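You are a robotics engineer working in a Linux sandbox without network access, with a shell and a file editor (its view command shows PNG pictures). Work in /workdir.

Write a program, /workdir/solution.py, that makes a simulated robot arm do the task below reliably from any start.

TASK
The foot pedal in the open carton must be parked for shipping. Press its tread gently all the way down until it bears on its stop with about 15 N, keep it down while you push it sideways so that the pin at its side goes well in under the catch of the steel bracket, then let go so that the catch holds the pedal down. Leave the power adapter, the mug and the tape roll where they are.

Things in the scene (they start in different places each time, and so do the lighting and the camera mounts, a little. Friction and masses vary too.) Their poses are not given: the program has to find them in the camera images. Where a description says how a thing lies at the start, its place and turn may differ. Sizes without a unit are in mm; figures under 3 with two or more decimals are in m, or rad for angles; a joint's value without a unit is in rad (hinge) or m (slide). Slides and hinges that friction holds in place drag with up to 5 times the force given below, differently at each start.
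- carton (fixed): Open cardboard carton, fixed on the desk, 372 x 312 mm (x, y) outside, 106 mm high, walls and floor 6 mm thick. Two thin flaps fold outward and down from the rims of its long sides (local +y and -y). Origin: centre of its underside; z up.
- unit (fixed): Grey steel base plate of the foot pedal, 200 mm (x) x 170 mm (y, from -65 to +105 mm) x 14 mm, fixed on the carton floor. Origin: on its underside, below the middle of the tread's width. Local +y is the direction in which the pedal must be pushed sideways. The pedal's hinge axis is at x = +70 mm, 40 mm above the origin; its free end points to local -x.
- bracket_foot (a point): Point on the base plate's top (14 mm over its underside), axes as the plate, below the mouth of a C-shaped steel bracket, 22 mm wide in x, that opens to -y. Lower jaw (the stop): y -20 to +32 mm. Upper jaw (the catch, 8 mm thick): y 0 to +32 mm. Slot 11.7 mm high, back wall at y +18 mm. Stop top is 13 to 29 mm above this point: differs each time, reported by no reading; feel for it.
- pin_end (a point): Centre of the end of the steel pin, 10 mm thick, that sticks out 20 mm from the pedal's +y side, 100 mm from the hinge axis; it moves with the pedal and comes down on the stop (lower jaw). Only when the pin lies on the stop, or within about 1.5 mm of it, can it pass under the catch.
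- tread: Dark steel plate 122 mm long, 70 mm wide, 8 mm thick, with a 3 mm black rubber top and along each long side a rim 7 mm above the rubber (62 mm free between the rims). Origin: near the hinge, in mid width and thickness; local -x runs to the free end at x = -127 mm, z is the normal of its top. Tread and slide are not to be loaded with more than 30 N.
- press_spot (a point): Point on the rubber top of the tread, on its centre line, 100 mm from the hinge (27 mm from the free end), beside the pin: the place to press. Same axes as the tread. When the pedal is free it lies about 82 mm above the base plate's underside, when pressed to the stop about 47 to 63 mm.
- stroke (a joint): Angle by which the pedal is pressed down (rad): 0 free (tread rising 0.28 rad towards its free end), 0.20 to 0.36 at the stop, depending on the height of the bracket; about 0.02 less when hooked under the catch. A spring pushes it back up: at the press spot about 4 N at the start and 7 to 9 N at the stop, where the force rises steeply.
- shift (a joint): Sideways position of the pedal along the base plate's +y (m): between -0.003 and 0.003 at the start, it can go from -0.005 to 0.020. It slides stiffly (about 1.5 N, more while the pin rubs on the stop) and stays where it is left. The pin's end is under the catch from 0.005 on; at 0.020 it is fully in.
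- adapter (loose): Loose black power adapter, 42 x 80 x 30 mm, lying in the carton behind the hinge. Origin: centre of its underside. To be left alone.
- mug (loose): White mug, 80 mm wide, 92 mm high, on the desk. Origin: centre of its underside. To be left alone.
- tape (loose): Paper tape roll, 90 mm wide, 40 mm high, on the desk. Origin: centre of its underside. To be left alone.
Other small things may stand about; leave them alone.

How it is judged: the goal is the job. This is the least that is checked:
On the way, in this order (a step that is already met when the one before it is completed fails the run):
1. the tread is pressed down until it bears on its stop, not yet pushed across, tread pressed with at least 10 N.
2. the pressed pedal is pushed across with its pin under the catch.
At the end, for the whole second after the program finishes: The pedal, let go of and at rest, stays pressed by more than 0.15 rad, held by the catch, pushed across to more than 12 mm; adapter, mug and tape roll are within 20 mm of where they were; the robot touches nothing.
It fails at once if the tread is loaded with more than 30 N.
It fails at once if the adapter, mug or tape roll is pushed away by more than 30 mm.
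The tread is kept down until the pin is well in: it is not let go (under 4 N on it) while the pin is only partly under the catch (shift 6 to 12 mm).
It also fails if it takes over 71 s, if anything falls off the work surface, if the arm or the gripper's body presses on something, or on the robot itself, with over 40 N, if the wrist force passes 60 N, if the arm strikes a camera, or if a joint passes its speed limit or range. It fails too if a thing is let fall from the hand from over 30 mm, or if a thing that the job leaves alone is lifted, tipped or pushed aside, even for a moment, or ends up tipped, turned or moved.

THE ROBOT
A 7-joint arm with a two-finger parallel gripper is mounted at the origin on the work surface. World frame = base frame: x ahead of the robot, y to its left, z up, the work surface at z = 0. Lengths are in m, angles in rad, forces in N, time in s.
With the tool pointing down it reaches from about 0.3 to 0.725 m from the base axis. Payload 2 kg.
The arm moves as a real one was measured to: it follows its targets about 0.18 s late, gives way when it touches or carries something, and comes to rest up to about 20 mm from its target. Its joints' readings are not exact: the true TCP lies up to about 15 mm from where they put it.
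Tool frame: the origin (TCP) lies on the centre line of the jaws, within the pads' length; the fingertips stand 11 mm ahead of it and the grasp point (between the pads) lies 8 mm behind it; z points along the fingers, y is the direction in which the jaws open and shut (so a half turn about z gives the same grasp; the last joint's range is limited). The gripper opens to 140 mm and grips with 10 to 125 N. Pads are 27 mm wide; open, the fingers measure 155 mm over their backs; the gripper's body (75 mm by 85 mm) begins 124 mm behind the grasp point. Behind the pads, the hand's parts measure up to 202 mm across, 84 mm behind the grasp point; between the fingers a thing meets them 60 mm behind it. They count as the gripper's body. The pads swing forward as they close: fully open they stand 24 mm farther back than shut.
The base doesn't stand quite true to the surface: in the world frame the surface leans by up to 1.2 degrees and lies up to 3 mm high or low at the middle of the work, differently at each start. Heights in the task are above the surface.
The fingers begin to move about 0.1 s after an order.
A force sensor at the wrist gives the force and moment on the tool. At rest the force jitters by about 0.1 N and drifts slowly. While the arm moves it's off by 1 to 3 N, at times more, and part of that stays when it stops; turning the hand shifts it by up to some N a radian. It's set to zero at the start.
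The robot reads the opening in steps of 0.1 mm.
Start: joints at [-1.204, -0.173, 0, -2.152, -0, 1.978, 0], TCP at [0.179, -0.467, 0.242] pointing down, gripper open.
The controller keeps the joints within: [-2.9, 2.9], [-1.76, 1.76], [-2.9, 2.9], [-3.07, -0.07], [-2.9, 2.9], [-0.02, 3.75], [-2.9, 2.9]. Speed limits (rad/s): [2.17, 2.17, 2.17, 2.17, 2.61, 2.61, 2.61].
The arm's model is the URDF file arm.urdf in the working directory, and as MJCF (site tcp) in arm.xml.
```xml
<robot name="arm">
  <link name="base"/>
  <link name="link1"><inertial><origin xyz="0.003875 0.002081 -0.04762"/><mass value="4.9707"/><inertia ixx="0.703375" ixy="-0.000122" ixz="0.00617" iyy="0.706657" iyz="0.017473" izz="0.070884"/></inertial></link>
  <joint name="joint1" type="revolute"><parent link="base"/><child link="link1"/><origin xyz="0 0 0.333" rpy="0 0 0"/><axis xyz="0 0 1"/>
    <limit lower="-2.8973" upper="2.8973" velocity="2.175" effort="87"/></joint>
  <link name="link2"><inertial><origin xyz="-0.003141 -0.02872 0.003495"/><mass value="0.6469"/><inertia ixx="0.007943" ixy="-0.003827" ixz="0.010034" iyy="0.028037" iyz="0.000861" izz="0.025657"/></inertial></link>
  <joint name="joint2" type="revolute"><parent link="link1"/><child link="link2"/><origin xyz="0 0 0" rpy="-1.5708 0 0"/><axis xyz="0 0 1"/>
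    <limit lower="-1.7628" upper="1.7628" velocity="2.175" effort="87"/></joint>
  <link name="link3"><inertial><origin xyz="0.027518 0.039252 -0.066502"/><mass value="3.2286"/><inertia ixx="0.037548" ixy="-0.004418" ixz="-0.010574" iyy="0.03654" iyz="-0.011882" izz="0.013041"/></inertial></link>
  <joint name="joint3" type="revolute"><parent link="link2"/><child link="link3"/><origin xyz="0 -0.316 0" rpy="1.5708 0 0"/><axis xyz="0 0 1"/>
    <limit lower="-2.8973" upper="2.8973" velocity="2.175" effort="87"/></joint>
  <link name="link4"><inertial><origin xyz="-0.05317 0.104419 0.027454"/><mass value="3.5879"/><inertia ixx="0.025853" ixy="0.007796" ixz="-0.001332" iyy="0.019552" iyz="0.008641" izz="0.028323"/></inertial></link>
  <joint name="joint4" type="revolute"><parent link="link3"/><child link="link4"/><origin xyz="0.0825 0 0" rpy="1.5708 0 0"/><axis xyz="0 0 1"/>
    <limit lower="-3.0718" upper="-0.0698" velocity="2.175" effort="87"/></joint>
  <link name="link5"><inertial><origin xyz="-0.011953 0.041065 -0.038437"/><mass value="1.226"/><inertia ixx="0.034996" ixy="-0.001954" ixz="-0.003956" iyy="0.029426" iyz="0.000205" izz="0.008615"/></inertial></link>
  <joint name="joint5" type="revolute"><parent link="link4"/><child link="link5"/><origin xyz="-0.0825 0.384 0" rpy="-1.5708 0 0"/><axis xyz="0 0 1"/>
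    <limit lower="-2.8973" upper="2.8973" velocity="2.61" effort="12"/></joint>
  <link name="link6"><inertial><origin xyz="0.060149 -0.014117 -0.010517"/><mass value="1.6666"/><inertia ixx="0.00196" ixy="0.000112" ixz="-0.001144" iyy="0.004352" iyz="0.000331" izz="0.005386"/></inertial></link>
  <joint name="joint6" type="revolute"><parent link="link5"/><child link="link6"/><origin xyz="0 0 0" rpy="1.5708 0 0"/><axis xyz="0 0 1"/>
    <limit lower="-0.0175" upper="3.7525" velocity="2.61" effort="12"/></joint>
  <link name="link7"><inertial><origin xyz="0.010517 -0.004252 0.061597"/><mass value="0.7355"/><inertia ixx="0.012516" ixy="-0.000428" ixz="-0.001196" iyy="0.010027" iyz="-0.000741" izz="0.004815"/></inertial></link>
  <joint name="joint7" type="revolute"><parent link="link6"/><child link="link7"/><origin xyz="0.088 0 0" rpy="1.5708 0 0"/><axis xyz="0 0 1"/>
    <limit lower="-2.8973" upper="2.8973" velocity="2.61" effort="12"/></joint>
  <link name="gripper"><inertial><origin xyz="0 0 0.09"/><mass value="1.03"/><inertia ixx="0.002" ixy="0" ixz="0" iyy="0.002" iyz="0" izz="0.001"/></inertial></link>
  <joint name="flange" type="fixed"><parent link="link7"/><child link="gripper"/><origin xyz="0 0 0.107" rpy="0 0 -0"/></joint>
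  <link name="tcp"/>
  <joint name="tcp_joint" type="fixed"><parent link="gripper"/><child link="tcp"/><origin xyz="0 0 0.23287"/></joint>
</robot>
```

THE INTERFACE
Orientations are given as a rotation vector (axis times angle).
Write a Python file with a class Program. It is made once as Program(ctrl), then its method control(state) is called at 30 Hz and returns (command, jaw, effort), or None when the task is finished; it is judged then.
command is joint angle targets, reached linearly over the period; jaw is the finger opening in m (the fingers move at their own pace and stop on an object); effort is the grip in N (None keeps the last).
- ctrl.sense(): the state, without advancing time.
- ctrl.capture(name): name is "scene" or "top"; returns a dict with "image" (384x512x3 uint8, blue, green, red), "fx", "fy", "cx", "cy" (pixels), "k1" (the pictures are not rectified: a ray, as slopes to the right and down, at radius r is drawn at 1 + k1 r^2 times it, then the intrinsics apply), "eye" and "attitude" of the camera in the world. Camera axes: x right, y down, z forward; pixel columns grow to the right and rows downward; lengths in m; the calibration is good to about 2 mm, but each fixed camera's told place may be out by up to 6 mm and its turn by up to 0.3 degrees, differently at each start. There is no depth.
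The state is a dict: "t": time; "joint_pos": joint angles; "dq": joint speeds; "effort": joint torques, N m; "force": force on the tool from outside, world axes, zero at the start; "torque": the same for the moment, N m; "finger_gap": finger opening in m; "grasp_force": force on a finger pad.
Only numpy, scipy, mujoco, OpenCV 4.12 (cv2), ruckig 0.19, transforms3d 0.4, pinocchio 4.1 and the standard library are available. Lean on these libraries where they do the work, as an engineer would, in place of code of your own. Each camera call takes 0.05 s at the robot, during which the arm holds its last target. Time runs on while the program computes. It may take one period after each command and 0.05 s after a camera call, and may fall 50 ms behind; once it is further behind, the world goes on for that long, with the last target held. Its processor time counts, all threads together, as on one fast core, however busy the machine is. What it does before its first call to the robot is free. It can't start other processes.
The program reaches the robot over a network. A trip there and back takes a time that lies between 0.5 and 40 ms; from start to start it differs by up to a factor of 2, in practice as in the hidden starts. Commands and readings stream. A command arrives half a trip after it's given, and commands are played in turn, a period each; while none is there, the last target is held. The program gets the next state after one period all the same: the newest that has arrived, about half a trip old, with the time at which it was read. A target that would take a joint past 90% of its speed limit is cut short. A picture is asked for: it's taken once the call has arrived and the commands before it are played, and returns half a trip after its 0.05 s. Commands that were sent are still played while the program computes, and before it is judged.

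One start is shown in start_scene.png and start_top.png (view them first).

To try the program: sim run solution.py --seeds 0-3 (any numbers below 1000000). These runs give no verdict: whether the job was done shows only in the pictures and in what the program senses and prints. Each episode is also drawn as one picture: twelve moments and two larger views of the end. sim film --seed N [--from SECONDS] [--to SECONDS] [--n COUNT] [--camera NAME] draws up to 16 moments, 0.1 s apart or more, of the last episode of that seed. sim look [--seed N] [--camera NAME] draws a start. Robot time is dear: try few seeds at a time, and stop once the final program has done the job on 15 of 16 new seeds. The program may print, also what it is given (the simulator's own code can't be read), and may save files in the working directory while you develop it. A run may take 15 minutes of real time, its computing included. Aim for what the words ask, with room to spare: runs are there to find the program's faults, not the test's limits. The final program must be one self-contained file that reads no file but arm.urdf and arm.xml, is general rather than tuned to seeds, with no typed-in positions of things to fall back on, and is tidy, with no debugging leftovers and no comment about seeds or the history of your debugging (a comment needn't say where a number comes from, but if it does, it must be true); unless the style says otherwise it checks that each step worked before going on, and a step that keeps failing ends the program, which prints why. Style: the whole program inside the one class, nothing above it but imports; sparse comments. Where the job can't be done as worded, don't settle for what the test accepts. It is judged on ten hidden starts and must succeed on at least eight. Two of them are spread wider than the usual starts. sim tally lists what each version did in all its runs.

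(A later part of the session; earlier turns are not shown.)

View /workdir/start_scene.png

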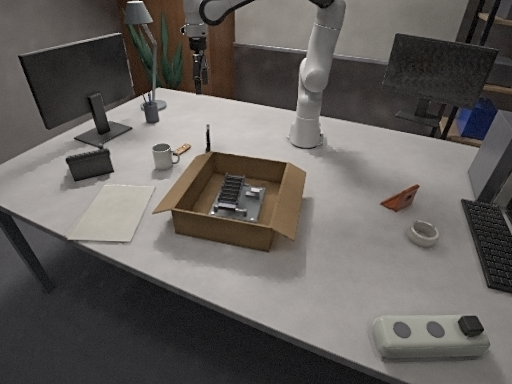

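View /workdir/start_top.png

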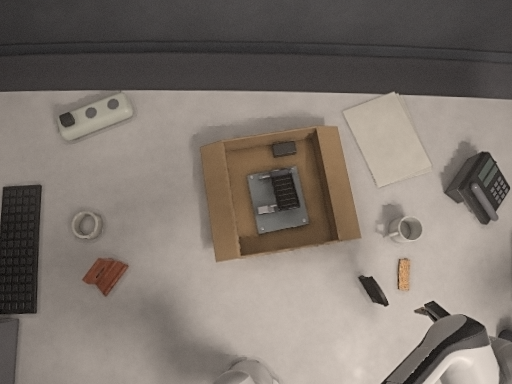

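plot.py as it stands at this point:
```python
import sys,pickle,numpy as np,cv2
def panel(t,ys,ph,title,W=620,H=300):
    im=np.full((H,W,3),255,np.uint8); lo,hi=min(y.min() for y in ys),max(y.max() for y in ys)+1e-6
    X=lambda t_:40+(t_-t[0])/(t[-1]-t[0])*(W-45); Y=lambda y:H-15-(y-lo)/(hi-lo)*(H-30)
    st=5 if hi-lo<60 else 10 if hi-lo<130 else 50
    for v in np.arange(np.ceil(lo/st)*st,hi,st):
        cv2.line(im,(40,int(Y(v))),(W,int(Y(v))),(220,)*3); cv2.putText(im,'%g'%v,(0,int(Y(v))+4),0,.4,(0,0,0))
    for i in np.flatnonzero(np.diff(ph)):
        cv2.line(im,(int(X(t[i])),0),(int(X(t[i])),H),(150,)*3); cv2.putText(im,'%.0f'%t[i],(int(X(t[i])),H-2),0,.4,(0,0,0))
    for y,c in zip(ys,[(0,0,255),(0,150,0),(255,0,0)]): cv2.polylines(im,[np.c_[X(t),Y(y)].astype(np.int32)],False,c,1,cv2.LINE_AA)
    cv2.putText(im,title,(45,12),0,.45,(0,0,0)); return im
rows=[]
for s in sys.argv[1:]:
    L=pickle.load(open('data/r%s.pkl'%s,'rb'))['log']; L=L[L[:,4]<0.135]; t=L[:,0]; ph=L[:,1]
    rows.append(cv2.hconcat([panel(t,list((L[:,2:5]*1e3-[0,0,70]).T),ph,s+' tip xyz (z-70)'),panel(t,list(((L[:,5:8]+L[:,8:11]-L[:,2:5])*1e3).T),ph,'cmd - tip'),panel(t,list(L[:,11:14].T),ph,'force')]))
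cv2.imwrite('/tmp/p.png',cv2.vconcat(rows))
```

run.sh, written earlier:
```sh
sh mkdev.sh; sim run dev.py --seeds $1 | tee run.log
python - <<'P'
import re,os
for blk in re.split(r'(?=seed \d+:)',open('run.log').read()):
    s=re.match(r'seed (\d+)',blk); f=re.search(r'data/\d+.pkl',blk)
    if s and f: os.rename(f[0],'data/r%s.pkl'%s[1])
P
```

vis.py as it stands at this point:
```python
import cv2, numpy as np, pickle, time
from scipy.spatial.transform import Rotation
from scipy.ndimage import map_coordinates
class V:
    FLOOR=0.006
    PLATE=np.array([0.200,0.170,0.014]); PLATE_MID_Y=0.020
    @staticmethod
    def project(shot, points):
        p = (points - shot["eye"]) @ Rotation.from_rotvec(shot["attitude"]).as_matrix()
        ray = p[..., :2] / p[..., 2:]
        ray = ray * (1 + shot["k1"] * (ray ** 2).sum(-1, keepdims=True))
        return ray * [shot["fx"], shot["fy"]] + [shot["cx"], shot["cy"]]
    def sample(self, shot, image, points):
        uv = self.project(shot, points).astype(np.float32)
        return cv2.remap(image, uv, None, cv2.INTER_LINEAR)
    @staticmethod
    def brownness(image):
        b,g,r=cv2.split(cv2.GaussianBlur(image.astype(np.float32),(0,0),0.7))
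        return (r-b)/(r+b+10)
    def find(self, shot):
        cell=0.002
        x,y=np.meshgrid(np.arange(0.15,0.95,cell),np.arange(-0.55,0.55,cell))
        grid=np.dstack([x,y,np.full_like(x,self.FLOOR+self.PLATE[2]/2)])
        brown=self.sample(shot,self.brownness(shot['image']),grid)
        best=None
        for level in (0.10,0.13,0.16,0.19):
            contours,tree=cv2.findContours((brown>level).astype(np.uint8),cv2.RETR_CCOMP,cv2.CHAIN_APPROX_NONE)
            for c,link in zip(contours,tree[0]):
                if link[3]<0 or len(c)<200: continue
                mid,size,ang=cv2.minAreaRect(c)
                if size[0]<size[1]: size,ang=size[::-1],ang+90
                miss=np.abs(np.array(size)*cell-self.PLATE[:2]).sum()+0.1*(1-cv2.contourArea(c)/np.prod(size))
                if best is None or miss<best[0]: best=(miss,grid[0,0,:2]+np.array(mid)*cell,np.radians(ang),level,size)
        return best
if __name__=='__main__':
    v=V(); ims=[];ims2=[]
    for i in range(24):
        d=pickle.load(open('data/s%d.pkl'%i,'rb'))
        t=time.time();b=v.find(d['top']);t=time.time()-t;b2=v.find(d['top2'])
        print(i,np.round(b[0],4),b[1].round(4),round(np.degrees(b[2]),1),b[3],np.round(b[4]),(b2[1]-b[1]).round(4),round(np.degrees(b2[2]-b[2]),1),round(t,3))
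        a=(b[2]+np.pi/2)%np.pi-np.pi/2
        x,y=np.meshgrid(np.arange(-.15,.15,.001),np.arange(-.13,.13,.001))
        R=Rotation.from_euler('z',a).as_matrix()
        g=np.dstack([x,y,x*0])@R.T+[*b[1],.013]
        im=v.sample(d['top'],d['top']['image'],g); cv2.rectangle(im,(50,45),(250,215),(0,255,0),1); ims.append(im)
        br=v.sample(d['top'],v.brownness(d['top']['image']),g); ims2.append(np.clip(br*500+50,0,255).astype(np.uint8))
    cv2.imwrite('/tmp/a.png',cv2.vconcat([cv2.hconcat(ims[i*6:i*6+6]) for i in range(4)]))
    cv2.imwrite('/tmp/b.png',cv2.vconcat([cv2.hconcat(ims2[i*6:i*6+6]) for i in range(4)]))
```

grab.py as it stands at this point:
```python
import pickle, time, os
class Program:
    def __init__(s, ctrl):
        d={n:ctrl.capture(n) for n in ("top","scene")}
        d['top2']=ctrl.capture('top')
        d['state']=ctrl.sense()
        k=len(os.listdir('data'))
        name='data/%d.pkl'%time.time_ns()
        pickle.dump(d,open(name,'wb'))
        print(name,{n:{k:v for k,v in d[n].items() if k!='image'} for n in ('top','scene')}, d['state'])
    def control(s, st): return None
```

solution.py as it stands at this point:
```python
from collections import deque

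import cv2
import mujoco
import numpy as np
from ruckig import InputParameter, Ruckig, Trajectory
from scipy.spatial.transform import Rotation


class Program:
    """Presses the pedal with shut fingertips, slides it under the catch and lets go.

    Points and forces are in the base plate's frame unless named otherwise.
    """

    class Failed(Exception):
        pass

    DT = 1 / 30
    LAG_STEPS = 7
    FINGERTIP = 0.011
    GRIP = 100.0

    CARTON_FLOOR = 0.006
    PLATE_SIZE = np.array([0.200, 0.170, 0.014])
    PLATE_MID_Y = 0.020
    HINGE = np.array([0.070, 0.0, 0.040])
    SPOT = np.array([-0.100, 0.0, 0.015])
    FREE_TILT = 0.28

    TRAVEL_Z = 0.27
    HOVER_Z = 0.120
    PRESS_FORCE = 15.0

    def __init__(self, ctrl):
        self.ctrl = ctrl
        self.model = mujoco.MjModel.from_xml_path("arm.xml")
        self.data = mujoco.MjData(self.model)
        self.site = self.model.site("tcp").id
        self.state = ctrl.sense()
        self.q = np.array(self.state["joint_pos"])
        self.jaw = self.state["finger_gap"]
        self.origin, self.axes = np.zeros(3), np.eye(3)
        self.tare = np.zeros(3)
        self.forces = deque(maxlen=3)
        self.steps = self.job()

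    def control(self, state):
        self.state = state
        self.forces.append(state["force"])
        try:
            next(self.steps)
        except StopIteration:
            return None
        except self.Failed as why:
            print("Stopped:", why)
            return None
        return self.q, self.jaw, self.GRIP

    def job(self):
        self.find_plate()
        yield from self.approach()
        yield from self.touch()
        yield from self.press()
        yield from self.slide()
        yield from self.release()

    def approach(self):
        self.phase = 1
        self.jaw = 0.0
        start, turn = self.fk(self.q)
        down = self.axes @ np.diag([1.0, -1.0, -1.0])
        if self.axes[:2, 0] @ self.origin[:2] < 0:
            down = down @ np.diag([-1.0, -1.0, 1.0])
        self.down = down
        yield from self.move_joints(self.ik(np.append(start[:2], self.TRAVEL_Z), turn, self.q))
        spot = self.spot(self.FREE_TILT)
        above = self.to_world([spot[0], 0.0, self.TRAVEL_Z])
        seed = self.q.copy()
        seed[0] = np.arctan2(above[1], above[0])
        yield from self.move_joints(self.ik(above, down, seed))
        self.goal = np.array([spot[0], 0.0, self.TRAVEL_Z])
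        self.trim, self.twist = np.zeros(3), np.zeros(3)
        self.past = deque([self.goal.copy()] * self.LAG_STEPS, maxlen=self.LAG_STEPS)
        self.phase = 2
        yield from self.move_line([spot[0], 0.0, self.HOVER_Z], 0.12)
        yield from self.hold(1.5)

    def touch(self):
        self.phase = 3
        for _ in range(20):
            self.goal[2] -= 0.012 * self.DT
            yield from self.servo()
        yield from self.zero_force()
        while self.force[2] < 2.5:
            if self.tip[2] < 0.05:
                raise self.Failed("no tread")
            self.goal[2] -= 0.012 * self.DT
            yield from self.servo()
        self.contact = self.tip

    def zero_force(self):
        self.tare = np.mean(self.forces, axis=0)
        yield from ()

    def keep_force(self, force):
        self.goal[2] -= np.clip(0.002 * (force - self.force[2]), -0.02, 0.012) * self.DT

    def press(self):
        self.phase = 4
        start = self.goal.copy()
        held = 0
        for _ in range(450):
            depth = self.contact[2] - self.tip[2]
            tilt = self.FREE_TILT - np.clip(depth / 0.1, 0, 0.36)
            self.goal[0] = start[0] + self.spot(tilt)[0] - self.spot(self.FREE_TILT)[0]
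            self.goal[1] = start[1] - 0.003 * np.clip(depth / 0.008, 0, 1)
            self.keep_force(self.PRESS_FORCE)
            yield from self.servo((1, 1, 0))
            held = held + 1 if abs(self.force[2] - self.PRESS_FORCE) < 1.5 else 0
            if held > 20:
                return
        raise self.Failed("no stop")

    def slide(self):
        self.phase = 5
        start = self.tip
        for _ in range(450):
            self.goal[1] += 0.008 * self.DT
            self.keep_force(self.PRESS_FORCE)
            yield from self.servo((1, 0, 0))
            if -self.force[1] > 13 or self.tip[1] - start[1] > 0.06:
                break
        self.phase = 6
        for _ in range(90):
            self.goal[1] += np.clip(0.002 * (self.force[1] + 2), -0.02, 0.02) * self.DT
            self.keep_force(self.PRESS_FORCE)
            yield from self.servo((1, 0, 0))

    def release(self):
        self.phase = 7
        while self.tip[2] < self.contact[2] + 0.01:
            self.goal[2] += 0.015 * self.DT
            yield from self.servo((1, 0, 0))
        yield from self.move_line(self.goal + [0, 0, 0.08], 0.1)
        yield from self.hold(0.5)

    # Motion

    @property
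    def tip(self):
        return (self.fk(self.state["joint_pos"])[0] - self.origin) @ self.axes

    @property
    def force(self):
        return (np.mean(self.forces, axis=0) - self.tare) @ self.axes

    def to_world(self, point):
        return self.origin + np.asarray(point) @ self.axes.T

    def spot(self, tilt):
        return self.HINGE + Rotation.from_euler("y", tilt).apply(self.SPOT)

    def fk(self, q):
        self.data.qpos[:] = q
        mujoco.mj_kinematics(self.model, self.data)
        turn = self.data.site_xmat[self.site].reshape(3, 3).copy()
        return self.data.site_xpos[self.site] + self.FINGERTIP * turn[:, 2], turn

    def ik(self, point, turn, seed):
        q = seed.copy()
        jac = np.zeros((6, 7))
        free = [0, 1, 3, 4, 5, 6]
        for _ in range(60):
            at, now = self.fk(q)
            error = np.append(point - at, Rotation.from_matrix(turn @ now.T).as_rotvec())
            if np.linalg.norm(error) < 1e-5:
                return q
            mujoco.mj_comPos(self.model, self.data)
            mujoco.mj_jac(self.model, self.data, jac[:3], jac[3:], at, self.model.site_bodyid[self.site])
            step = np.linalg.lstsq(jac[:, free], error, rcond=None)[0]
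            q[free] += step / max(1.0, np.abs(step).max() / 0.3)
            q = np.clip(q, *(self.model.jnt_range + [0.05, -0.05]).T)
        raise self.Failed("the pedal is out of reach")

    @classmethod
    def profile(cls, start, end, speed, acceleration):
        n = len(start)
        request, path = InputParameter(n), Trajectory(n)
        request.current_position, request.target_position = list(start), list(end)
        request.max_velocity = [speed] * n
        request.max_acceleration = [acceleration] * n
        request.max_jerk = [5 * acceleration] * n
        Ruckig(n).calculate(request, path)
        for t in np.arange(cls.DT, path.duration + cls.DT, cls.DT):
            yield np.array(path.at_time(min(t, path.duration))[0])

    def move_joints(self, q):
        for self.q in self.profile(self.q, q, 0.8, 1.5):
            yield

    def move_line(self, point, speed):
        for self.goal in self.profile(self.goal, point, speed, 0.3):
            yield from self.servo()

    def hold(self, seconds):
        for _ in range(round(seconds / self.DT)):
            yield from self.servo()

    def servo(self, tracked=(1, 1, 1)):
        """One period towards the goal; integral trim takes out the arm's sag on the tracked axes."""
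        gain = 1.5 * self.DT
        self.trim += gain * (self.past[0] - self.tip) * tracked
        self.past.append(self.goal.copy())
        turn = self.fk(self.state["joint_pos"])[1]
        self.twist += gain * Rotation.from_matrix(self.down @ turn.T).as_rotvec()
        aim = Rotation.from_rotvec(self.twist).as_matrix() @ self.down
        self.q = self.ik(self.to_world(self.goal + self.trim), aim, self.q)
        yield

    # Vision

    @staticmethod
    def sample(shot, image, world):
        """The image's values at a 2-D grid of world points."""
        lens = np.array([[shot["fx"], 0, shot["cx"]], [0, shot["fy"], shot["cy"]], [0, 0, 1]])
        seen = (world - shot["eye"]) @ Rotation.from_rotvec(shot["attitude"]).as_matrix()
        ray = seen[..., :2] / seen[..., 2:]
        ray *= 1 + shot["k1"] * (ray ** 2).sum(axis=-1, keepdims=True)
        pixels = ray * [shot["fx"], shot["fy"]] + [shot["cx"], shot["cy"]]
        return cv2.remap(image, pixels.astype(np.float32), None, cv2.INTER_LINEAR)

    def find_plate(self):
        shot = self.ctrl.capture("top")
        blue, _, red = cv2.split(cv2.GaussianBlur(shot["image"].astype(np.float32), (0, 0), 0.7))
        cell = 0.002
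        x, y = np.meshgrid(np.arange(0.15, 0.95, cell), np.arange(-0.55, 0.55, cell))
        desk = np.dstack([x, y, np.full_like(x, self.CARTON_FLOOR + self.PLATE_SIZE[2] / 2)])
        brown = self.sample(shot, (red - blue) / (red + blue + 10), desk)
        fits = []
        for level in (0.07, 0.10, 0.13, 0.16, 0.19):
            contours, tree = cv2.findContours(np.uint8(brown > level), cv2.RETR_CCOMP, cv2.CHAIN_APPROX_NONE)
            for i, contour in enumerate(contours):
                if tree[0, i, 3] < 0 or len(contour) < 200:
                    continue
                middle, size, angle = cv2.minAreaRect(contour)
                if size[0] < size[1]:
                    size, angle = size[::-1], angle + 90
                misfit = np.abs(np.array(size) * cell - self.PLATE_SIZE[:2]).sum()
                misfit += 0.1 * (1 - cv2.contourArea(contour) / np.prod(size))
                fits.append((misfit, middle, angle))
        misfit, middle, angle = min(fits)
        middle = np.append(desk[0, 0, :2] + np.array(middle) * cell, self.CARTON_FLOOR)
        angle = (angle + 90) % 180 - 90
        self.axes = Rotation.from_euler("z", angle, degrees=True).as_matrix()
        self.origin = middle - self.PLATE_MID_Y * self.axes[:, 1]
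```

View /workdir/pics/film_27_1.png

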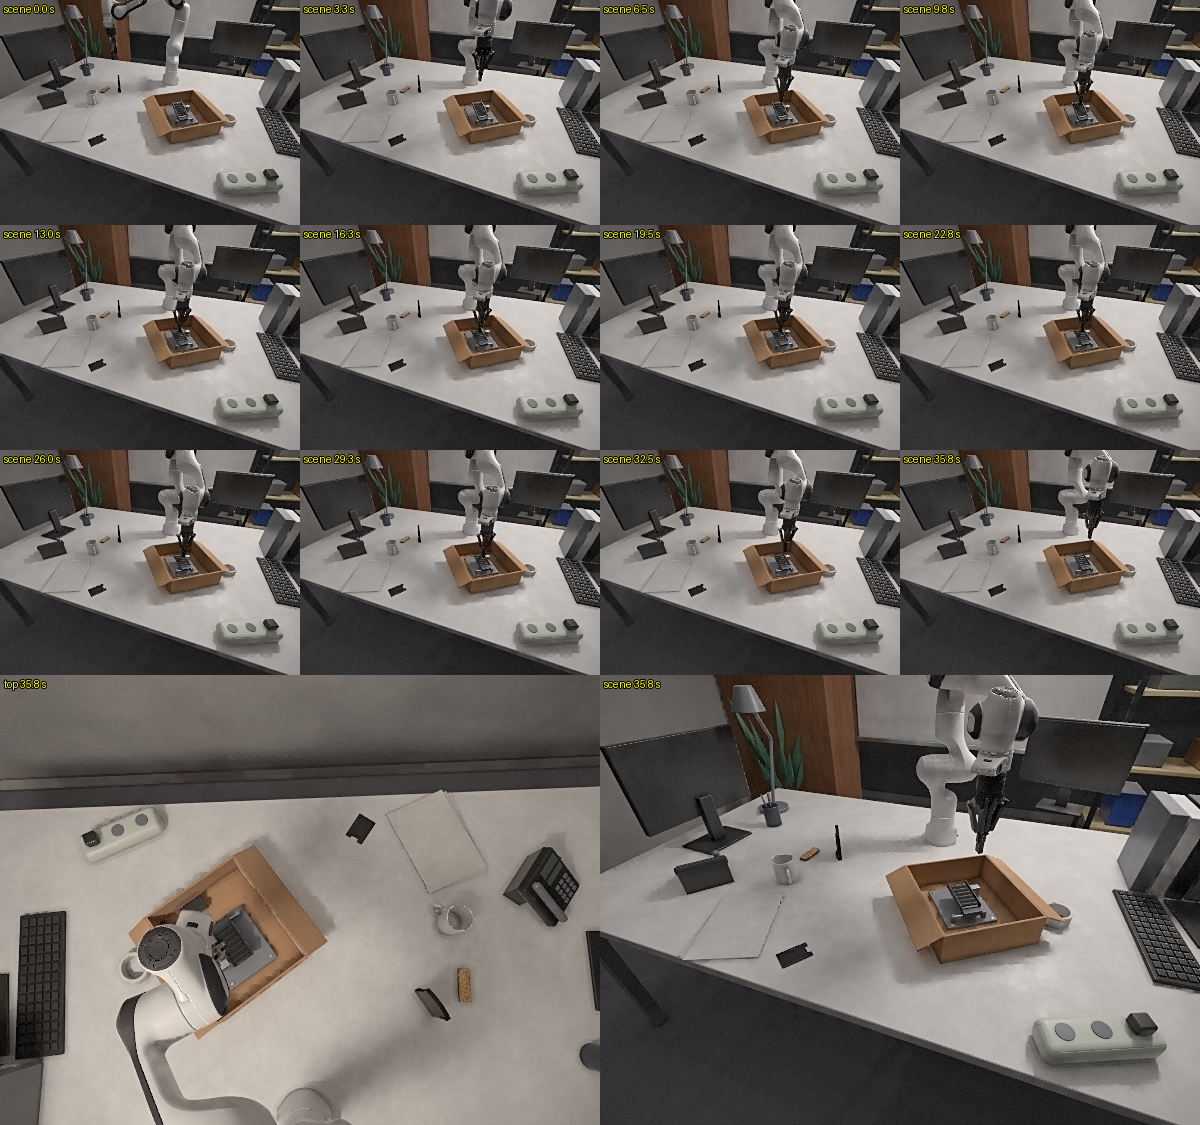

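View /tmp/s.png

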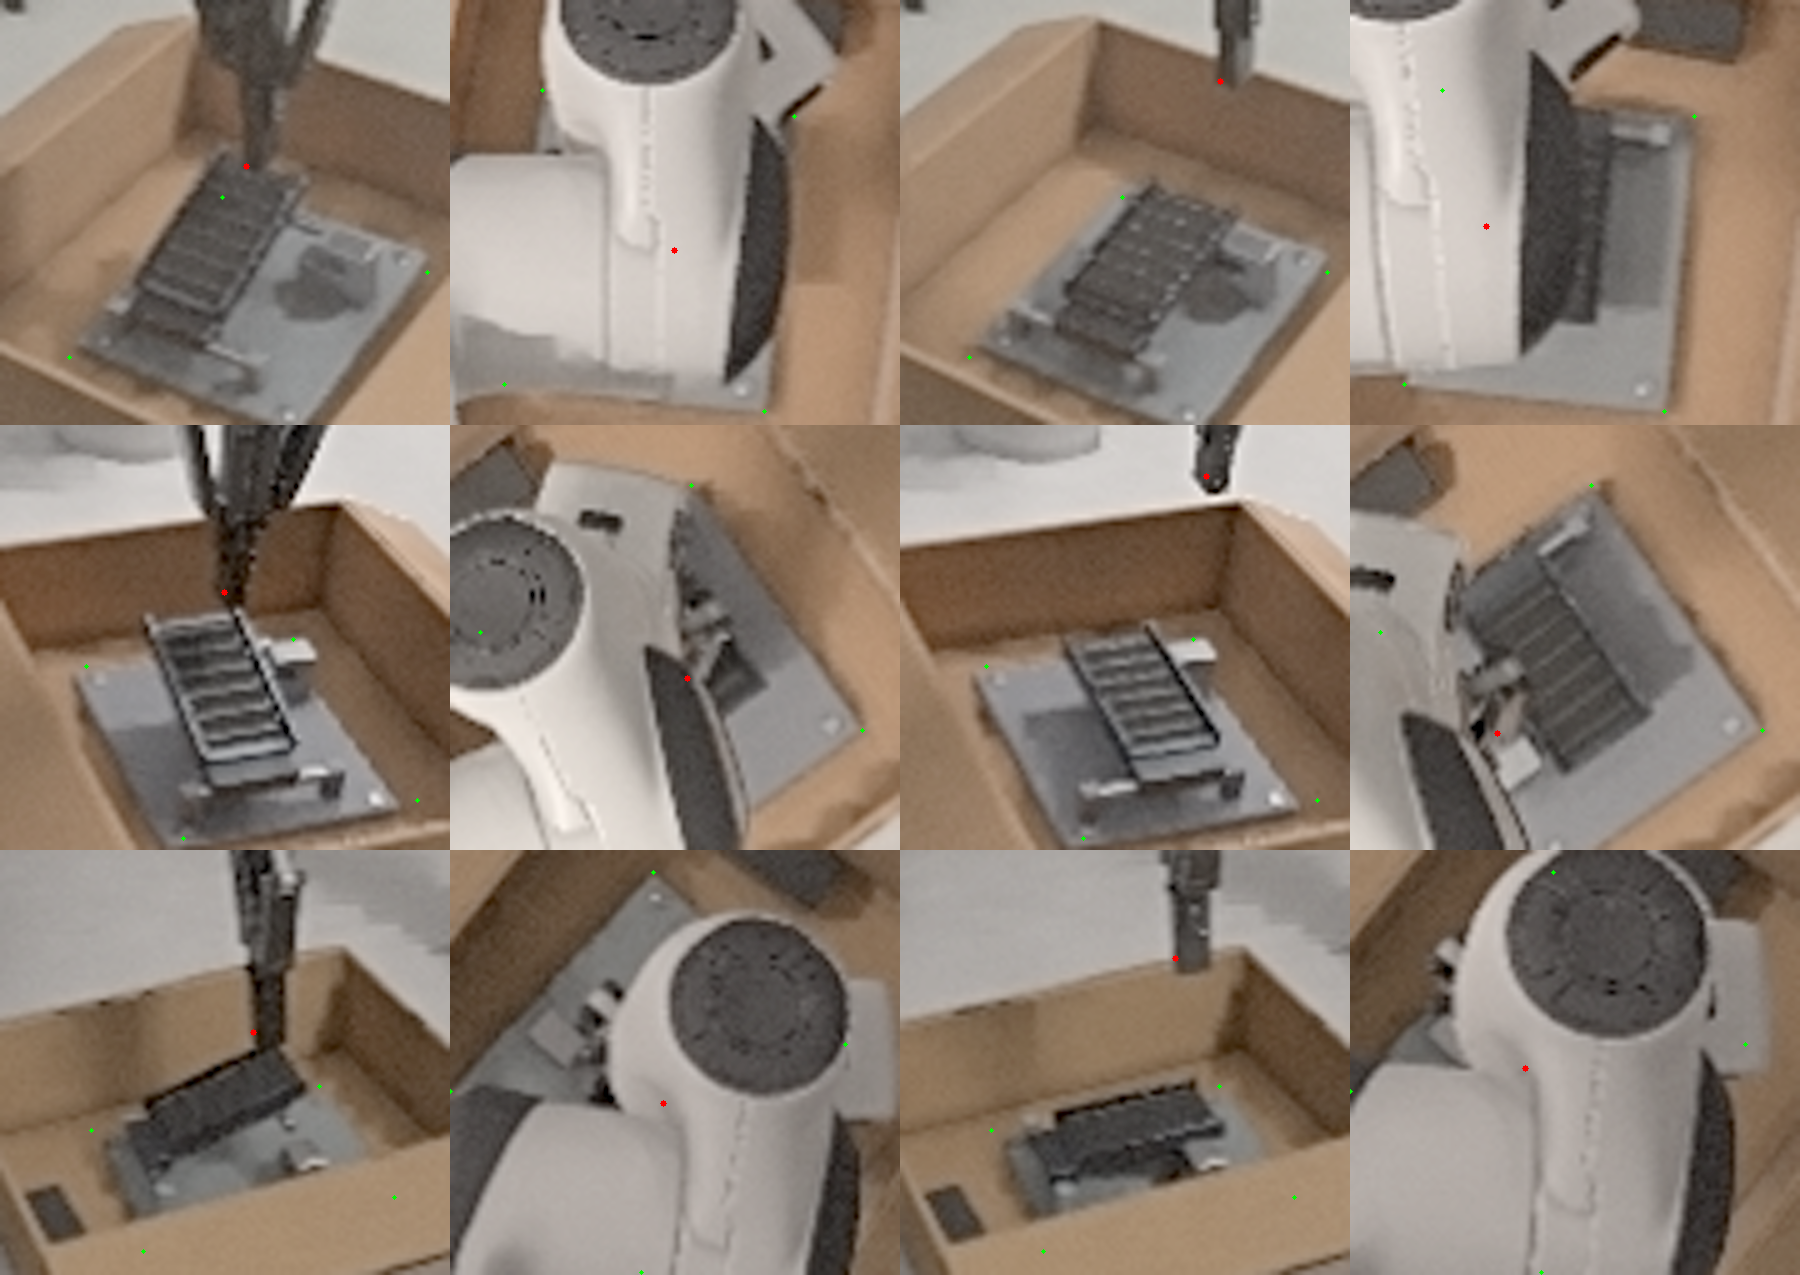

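```bash
cd /workdir; cat > solution.py <<'E'
from collections import deque

import cv2
import mujoco
import numpy as np
from ruckig import InputParameter, Ruckig, Trajectory
from scipy.spatial.transform import Rotation


class Program:
    """Presses the pedal with shut fingertips, slides it under the catch and lets go.

    Points and forces are in the base plate's frame unless named otherwise.
    """

    class Failed(Exception):
        pass

    DT = 1 / 30
    LAG_STEPS = 7
    FINGERTIP = 0.011
    GRIP = 100.0

    CARTON_FLOOR = 0.006
    PLATE_SIZE = np.array([0.200, 0.170, 0.014])
    PLATE_MID_Y = 0.020
    HINGE = np.array([0.070, 0.0, 0.040])
    HINGE_TO_SPOT = np.array([-0.100, 0.0, 0.015])
    FREE_TILT = 0.28

    TRAVEL_Z = 0.26
    HOVER_Z = 0.130
    LOWEST_TREAD_Z = 0.050
    MIN_STROKE = 0.015
    MIN_SLIDE = 0.016
    MAX_SLIDE = 0.075
    MAX_SPRING_BACK = 0.010

    TOUCH_FORCE = 2.5
    PRESS_FORCE = 15.0
    END_FORCE = 12.0
    JAM_FORCE = 17.0
    OVERLOAD = 26.0
    ADMITTANCE = 0.003
    LAST_RETRY_TIME = 34.0
    DEADLINE = 63.0

    def __init__(self, ctrl):
        self.ctrl = ctrl
        self.model = mujoco.MjModel.from_xml_path("arm.xml")
        self.data = mujoco.MjData(self.model)
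        self.site = self.model.site("tcp").id
        self.state = ctrl.sense()
        self.q = np.array(self.state["joint_pos"])
        self.jaw = self.state["finger_gap"]
        self.readings = deque(maxlen=3)
        self.tare = np.zeros(3)
        self.steps = self.job()

    def control(self, state):
        self.state = state
        self.readings.append(state["force"])
        try:
            next(self.steps)
        except StopIteration:
            print("The pedal is parked.")
            return None
        except self.Failed as why:
            print("Stopped:", why)
            return None
        return self.q, self.jaw, self.GRIP

    # The job

    def job(self):
        self.origin, self.axes = self.find_plate()
        yield from self.approach()
        for is_retry in (False, True):
            try:
                yield from self.park(is_retry)
                break
            except self.Failed as why:
                yield from self.rise(self.HOVER_Z)
                if is_retry or self.state["t"] > self.LAST_RETRY_TIME:
                    raise
                print("Trying again:", why)
        yield from self.rise(self.TRAVEL_Z)

    def park(self, is_retry):
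        free_z = yield from self.touch()
        yield from self.press()
        if is_retry:
            # The pin may have come down on top of the catch: draw it clear first.
            yield from self.slide(-1)
            yield from self.press()
        if free_z - self.tip[2] < self.MIN_STROKE:
            raise self.Failed("the tread stopped well above its stop")
        if (yield from self.slide(+1)) < self.MIN_SLIDE:
            raise self.Failed("the pedal jammed before the pin was well in")
        yield from self.release()

    def approach(self):
        self.jaw = 0.0
        start, turn = self.fk(self.q)
        yield from self.move_joints(self.ik(np.append(start[:2], self.TRAVEL_Z), turn, self.q))

        # The pads lie along the tread, which leaves the most room between its rims.
        half_turn = 1.0 if self.axes[:, 0] @ self.origin > 0 else -1.0
        self.down = self.axes @ np.diag([half_turn, -half_turn, -1.0])
        self.aim = np.append(self.press_spot[:2], self.TRAVEL_Z)
        self.twist = np.zeros(3)
        above = self.origin + self.axes @ self.aim
        seed = np.append(np.arctan2(above[1], above[0]), self.q[1:])
        yield from self.move_joints(self.ik(above, self.down, seed))
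        yield from self.hold(0.3)
        if self.state["finger_gap"] > 0.005:
            raise self.Failed("the fingers did not shut")

    def touch(self):
        """Come down on the press spot and return the height at which the tread was met."""
        hover = np.append(self.press_spot[:2], self.HOVER_Z)
        yield from self.move_line(hover, settle=0.8)
        if np.linalg.norm(self.tip - hover) > 0.008:
            raise self.Failed("the hand did not reach its place above the tread")
        for step in self.watch(8.0, "the hand did not come down"):
            # Zeroed on the way down, as motion offsets the sensor.
            if step <= 15:
                self.tare = np.mean(self.readings, axis=0)
            if self.force[2] > self.TOUCH_FORCE:
                return self.tip[2]
            if self.tip[2] < self.LOWEST_TREAD_Z:
                raise self.Failed("the tread was not where it was seen")
            yield from self.drive([*(1.5 * (hover - self.tip)[:2]), -0.015])

    def press(self):
        """Press until the force is reached and the tread sinks no further."""
        # Leaning a little to -y keeps the pin clear of the catch on its way down.
        lane = self.tip[1] - 0.002
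        heights = deque(maxlen=15)
        for _ in self.watch(10.0, "the tread did not come to bear on its stop"):
            heights.append(self.tip[2] if abs(self.force[2] - self.PRESS_FORCE) < 2.0 else np.nan)
            if len(heights) == heights.maxlen and np.ptp(heights) < 0.0005:
                return
            lean = np.clip(1000 * (lane - self.tip[1]), -2.0, 3.0)
            yield from self.drive(self.comply([0.0, lean, -self.PRESS_FORCE]))

    def slide(self, way):
        """Push the pressed pedal along y until it stalls, ease off and return the distance gone."""
        start = self.tip[1]
        gone = deque(maxlen=12)
        for _ in self.watch(16.0, "the pedal did not reach the end of its slide"):
            gone.append(way * (self.tip[1] - start))
            push = -way * self.force[1]
            far_enough = way < 0 or gone[-1] > self.MIN_SLIDE
            stalled = push > self.END_FORCE and gone[-1] - gone[0] < 0.0012
            if (stalled and far_enough) or push > self.JAM_FORCE:
                break
            if gone[-1] > self.MAX_SLIDE:
                raise self.Failed("the fingers slid off the tread")
            velocity = self.comply([0.0, 0.0, -self.PRESS_FORCE])
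            velocity[1] = way * (0.018 if push < 3.0 else 0.010)
            yield from self.drive(velocity)
        for _ in self.watch(5.0, "the sideways push did not ease"):
            if -way * self.force[1] < 1.5:
                return gone[-1]
            yield from self.drive(self.comply([0.0, 0.0, -self.PRESS_FORCE], gain=2.0))

    def release(self):
        """Lift slowly; a hooked pedal does not follow the fingers up."""
        start = self.tip
        loads = deque(maxlen=9)
        for _ in self.watch(6.0, "the hand did not come off the tread"):
            if self.tip[2] - start[2] > self.MAX_SPRING_BACK:
                loads.append(self.force[2])
            if len(loads) == loads.maxlen:
                break
            velocity = self.comply(np.clip(500 * (start - self.tip), -1.0, 1.0))
            velocity[2] = 0.015
            yield from self.drive(velocity)
        if np.mean(loads) > self.TOUCH_FORCE:
            raise self.Failed("the catch did not hold the pedal")

    def watch(self, seconds, complaint):
        """Count the periods of a contact step, guarding its time and its load."""
        for step in range(round(seconds / self.DT)):
            if np.linalg.norm(self.force) > self.OVERLOAD:
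                raise self.Failed("the load on the tread grew too high")
            if self.state["t"] > self.DEADLINE:
                raise self.Failed("time ran out")
            yield step
        raise self.Failed(complaint)

    # Motion

    @property
    def press_spot(self):
        return self.HINGE + Rotation.from_euler("y", self.FREE_TILT).apply(self.HINGE_TO_SPOT)

    @property
    def tip(self):
        return (self.fk(self.state["joint_pos"])[0] - self.origin) @ self.axes

    @property
    def force(self):
        return (np.mean(self.readings, axis=0) - self.tare) @ self.axes

    def comply(self, push, gain=1.0):
        """The velocity that brings the fingers' force on the tread towards `push`."""
        velocity = gain * self.ADMITTANCE * (self.force + push)
        return np.clip(velocity, [-0.03, -0.03, -0.013], 0.03)

    def drive(self, velocity):
        """Move the aim point for one period, holding the hand upright against its sag."""
        self.aim = self.aim + self.DT * np.asarray(velocity)
        turn = self.fk(self.state["joint_pos"])[1]
        error = Rotation.from_matrix(self.down @ turn.T).as_rotvec()
        self.twist = np.clip(self.twist + 1.5 * self.DT * error, -0.2, 0.2)
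        turn = Rotation.from_rotvec(self.twist).as_matrix() @ self.down
        self.q = self.ik(self.origin + self.axes @ self.aim, turn, self.q)
        yield

    def hold(self, seconds):
        for _ in range(round(seconds / self.DT)):
            yield from self.drive(np.zeros(3))

    def move_line(self, end, settle):
        """Move in free space, with feedback against where the lagging arm should be by now."""
        past = deque([self.tip], maxlen=self.LAG_STEPS)
        for point in self.profile(self.tip, end, 0.12, 0.3) + [end] * round(settle / self.DT):
            yield from self.drive((point - past[-1]) / self.DT + 1.5 * (past[0] - self.tip))
            past.append(point)

    def rise(self, height):
        yield from self.move_line(np.append(self.tip[:2], height), settle=0.5)

    def move_joints(self, q):
        for self.q in self.profile(self.q, q, 0.9, 2.0):
            yield

    def profile(self, start, end, speed, acceleration):
        n = len(start)
        request, path = InputParameter(n), Trajectory(n)
        request.current_position, request.target_position = list(start), list(end)
        request.max_velocity = [speed] * n
        request.max_acceleration = [acceleration] * n
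        request.max_jerk = [5 * acceleration] * n
        Ruckig(n).calculate(request, path)
        times = np.arange(self.DT, path.duration + self.DT, self.DT)
        return [np.array(path.at_time(min(t, path.duration))[0]) for t in times]

    def fk(self, q):
        """World position of the fingertips and the tool's rotation."""
        self.data.qpos[:] = q
        mujoco.mj_kinematics(self.model, self.data)
        turn = self.data.site_xmat[self.site].reshape(3, 3).copy()
        return self.data.site_xpos[self.site] + self.FINGERTIP * turn[:, 2], turn

    def ik(self, point, turn, seed):
        """Joint angles for a world fingertip pose, with the third joint left as it is."""
        q, free = seed.copy(), [0, 1, 3, 4, 5, 6]
        jac = np.zeros((6, 7))
        body = self.model.site_bodyid[self.site]
        for _ in range(60):
            at, now = self.fk(q)
            error = np.append(point - at, Rotation.from_matrix(turn @ now.T).as_rotvec())
            if np.linalg.norm(error) < 1e-5:
                return q
            mujoco.mj_comPos(self.model, self.data)
            mujoco.mj_jac(self.model, self.data, jac[:3], jac[3:], at, body)
            step = np.linalg.lstsq(jac[:, free], error, rcond=None)[0]
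            q[free] += step / max(1.0, np.abs(step).max() / 0.3)
            q = np.clip(q, *(self.model.jnt_range + [0.05, -0.05]).T)
        raise self.Failed("the pedal is out of reach")

    # Vision

    def find_plate(self):
        """World origin and axes of the base plate, from the top camera."""
        for _ in range(3):
            shot = self.ctrl.capture("top")
            misfit, middle, angle = min(self.outlines(shot), default=(np.inf, None, None))
            if misfit < 0.03:
                turns = Rotation.from_euler("z", [angle, angle + 180], degrees=True).as_matrix()
                poses = [(middle - self.PLATE_MID_Y * axes[:, 1], axes) for axes in turns]
                return max(poses, key=lambda pose: self.pedal_detail(shot, *pose))
        raise self.Failed("the pedal's base plate was not seen")

    def outlines(self, shot):
        """Rectangles round the grey islands in brown cardboard, with their misfit to the plate."""
        cell = 0.002
        x, y = np.meshgrid(np.arange(0.1, 0.9, cell), np.arange(-0.55, 0.55, cell))
        desk = np.dstack([x, y, np.full_like(x, self.CARTON_FLOOR + self.PLATE_SIZE[2] / 2)])
        blue, _, red = cv2.split(cv2.GaussianBlur(np.float32(shot["image"]), (0, 0), 0.7))
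        brown = self.sample(shot, (red - blue) / (red + blue + 10), desk)
        for level in (0.07, 0.10, 0.13, 0.16, 0.19):
            mask = np.uint8(brown > level)
            contours, tree = cv2.findContours(mask, cv2.RETR_CCOMP, cv2.CHAIN_APPROX_NONE)
            for i, contour in enumerate(contours):
                if tree[0, i, 3] < 0 or cv2.contourArea(contour) * cell**2 < 0.02:
                    continue
                (u, v), size, angle = cv2.minAreaRect(contour)
                if size[0] < size[1]:
                    size, angle = size[::-1], angle + 90
                misfit = np.abs(cell * np.array(size) - self.PLATE_SIZE[:2]).sum()
                misfit += 0.1 * (1 - cv2.contourArea(contour) / np.prod(size))
                yield misfit, (x[0, 0] + cell * u, y[0, 0] + cell * v, self.CARTON_FLOOR), angle

    def pedal_detail(self, shot, origin, axes):
        """How much busier the picture is at the hinge than at the plate's bare end."""
        grey = np.log(shot["image"].mean(axis=2, dtype=np.float32) + 5)

        def spread(near, far, z):
            x, y = np.meshgrid(np.linspace(near, far, 8), np.linspace(-0.045, 0.085, 44))
            strip = np.dstack([x, y, np.full_like(x, z)])
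            return self.sample(shot, grey, origin + strip @ axes.T).std()

        return spread(0.045, 0.070, self.HINGE[2]) - spread(-0.090, -0.070, self.PLATE_SIZE[2])

    @staticmethod
    def sample(shot, image, world):
        """The image's values at a grid of world points."""
        seen = (world - shot["eye"]) @ Rotation.from_rotvec(shot["attitude"]).as_matrix()
        ray = seen[..., :2] / seen[..., 2:]
        ray *= 1 + shot["k1"] * (ray**2).sum(axis=-1, keepdims=True)
        pixels = ray * [shot["fx"], shot["fy"]] + [shot["cx"], shot["cy"]]
        return cv2.remap(image, np.float32(pixels), None, cv2.INTER_LINEAR)
E
cat > tv.py <<'E'
import pickle,numpy as np,solution,time
P=solution.Program.__new__(solution.Program)
class C:
    def capture(s,n): return d[n]
P.ctrl=C()
for i in range(24):
    d=pickle.load(open('data/s%d.pkl'%i,'rb')); t=time.time(); o,a=P.find_plate(); t=time.time()-t
    f=a@np.diag([-1,-1,1]); print(i,o.round(3),round(np.degrees(np.arctan2(a[1,0],a[0,0]))),round(min(P.outlines(d['top']))[0],4),P.pedal_detail(d['top'],o,a).round(2),P.pedal_detail(d['top'],o+.04*a[:,1],f).round(2),round(t,3))
E
python tv.py
cat > mkdev.sh <<'E'
cat solution.py | sed 's/^class Program:/class Base:/' > dev.py
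cat devtail.py >> dev.py
E
cat > devtail.py <<'P'


import pickle, time
PROBE=True
class Spy:
    def __init__(s,c): s.c=c; s.shots=[]
    def sense(s): return s.c.sense()
    def capture(s,n):
        r=s.c.capture(n); s.shots.append((n,r)); return r
class Program(Base):
    def __init__(s, ctrl):
        s.log=[]; s.extra=[]; s.raw=ctrl; s.phase=0
        Base.__init__(s, Spy(ctrl))
    def touch(s):
        s.phase+=1; z=yield from Base.touch(s); s.z0=z; print('touch z %.1f'%(z*1e3)); return z
    def press(s):
        s.phase+=1; y=s.tip[1]; yield from Base.press(s); print('depth %.1f dy %.1f'%((s.z0-s.tip[2])*1e3,(s.tip[1]-y)*1e3),s.force.round(1))
    def slide(s,w):
        s.phase+=1; r=yield from Base.slide(s,w); print('slide %.1f'%(r*1e3)); return r
    def release(s):
        s.phase+=1
        if PROBE:
            while -s.force[1]<8 and s.tip[1]<0.085:
                v=s.comply([0,0,-5.]); v[1]=0.012 if s.force[2]<6 or -s.force[1]>5 else 0
                yield from s.drive(v)
            for _ in range(45): yield from s.drive(s.comply([0,2,-5.],2))
            print('LANDING ERROR %.1f'%(43.5-s.tip[1]*1e3))
            for _ in range(30): yield from s.drive(s.comply([0,0,-15.],2))
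        yield from Base.release(s); s.phase+=1
    def job(s):
        q0=s.q.copy()
        yield from Base.job(s)
        print('done at %.1f'%s.state['t'])
        yield from s.move_joints(np.r_[-0.9,s.q[1:]] if False else q0)
        for _ in range(10): yield
    def control(s, st):
        r=Base.control(s,st)
        if hasattr(s,'aim'):
            s.log.append(np.r_[st['t'],s.phase,s.tip,s.aim,0,0,0,s.force,s.twist,st['finger_gap'],st['torque']@s.axes,st['joint_pos'],s.q])
        if r is None:
            s.extra.append((st,s.raw.capture('scene'),s.raw.capture('top')))
            n='data/%d.pkl'%time.time_ns()
            pickle.dump(dict(log=np.array(s.log),shots=s.ctrl.shots,extra=s.extra,origin=s.origin,axes=s.axes),open(n,'wb')); print(n)
        return r
P
sh run.sh 1-8 | grep -v -e drawn -e data/ -e printed; python plot.py 1 3 4 5
```

View /tmp/p.png

```text
0 [ 0.631 -0.017  0.006] -8 0.0067 0.45 -0.35 0.049
1 [0.49  0.18  0.006] 33 0.0075 0.44 -0.31 0.036
2 [ 0.451 -0.131  0.006] -49 0.006 0.5 -0.3 0.035
3 [ 0.445 -0.044  0.006] -7 0.0043 0.3 -0.09 0.035
4 [ 0.557 -0.076  0.006] -29 0.0059 0.5 -0.34 0.038
5 [0.455 0.049 0.006] -17 0.008 0.44 -0.15 0.045
6 [ 0.489 -0.065  0.006] -5 0.0066 0.35 -0.2 0.043
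7 [0.597 0.076 0.006] -9 0.0079 0.12 -0.06 0.043
8 [0.593 0.058 0.006] 15 0.0049 0.39 -0.33 0.045
9 [ 0.641 -0.063  0.006] 30 0.0064 0.4 -0.25 0.043
10 [ 0.553 -0.029  0.006] -25 0.0053 0.4 -0.32 0.039
11 [ 0.6   -0.083  0.006] -35 0.0071 0.4 -0.27 0.044
12 [0.512 0.004 0.006] -12 0.0065 0.22 -0.05 0.043
13 [0.601 0.12  0.006] -10 0.0089 0.38 -0.23 0.042
14 [ 0.522 -0.161  0.006] 27 0.0031 0.18 -0.0 0.029
15 [0.512 0.122 0.006] -26 0.004 0.14 -0.03 0.032
16 [ 0.602 -0.019  0.006] -21 0.0058 0.36 -0.11 0.03
17 [0.544 0.006 0.006] -4 0.0087 0.38 -0.21 0.03
18 [0.585 0.045 0.006] -22 0.0068 0.47 -0.3 0.03
19 [0.52  0.117 0.006] -13 0.007 0.25 -0.02 0.035
20 [ 0.631 -0.13   0.006] -18 0.0074 0.29 -0.3 0.031
21 [ 0.579 -0.052  0.006] -18 0.0055 0.19 -0.09 0.042
22 [ 0.623 -0.062  0.006] 17 0.0054 0.17 -0.12 0.04
23 [0.617 0.073 0.006] 0 0.0038 0.09 0.01 0.046
seed 1: ran (35.94 s)
  peaks (forces smoothed over 0.04 s; joint_speed as a share of its limit): {'wrist_N': 19.33, 'joint_speed': 0.43}
    touch z 93.2
    depth 27.1 dy -0.4 [-2.4  2.5 15. ]
    slide 23.8
    LANDING ERROR 17.5
    done at 31.7
    The pedal is parked.
seed 2: ran (35.76 s)
  peaks (forces smoothed over 0.04 s; joint_speed as a share of its limit): {'wrist_N': 20.32, 'joint_speed': 0.43}
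    touch z 88.3
    depth 30.7 dy 0.4 [-1.9 -0.  15.3]
    slide 21.2
    LANDING ERROR 5.1
    done at 32.2
    The pedal is parked.
seed 3: ran (35.48 s)
  peaks (forces smoothed over 0.04 s; joint_speed as a share of its limit): {'wrist_N': 19.86, 'joint_speed': 0.43}
    touch z 84.0
    depth 33.0 dy 0.0 [-2.6  1.  15.2]
    slide 23.4
    LANDING ERROR 0.7
    done at 31.7
    The pedal is parked.
seed 4: ran (34.93 s)
  peaks (forces smoothed over 0.04 s; joint_speed as a share of its limit): {'wrist_N': 19.38, 'joint_speed': 0.44}
    touch z 95.6
    depth 24.9 dy -0.6 [-2.5  0.5 14.5]
    slide 24.8
    LANDING ERROR -1.3
    done at 31.2
    The pedal is parked.
seed 5: ran (37.3 s)
  peaks (forces smoothed over 0.04 s; joint_speed as a share of its limit): {'wrist_N': 19.64, 'joint_speed': 0.43}
    touch z 91.2
    depth 29.2 dy 0.2 [-2.5  0.1 15.4]
    slide 22.7
    LANDING ERROR 2.9
    done at 33.3
    The pedal is parked.
seed 6: ran (35.3 s)
  peaks (forces smoothed over 0.04 s; joint_speed as a share of its limit): {'wrist_N': 19.89, 'joint_speed': 0.43}
    touch z 95.4
    depth 39.3 dy -0.2 [-2.6  1.9 15.7]
    slide 24.4
    LANDING ERROR 0.8
    done at 31.6
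    The pedal is parked.
seed 7: ran (37.21 s)
  peaks (forces smoothed over 0.04 s; joint_speed as a share of its limit): {'wrist_N': 19.59, 'joint_speed': 0.44}
    touch z 94.3
    depth 35.0 dy 0.5 [-2.4  1.1 15.5]
    slide 24.1
    LANDING ERROR 2.1
    done at 33.2
    The pedal is parked.
seed 8: ran (38.59 s)
  peaks (forces smoothed over 0.04 s; joint_speed as a share of its limit): {'wrist_N': 19.41, 'joint_speed': 0.44}
    touch z 91.7
    depth 36.0 dy -0.1 [-2.1  2.2 14.9]
    slide 26.4
    LANDING ERROR 1.7
    done at 34.6
    The pedal is parked.
8 run
```

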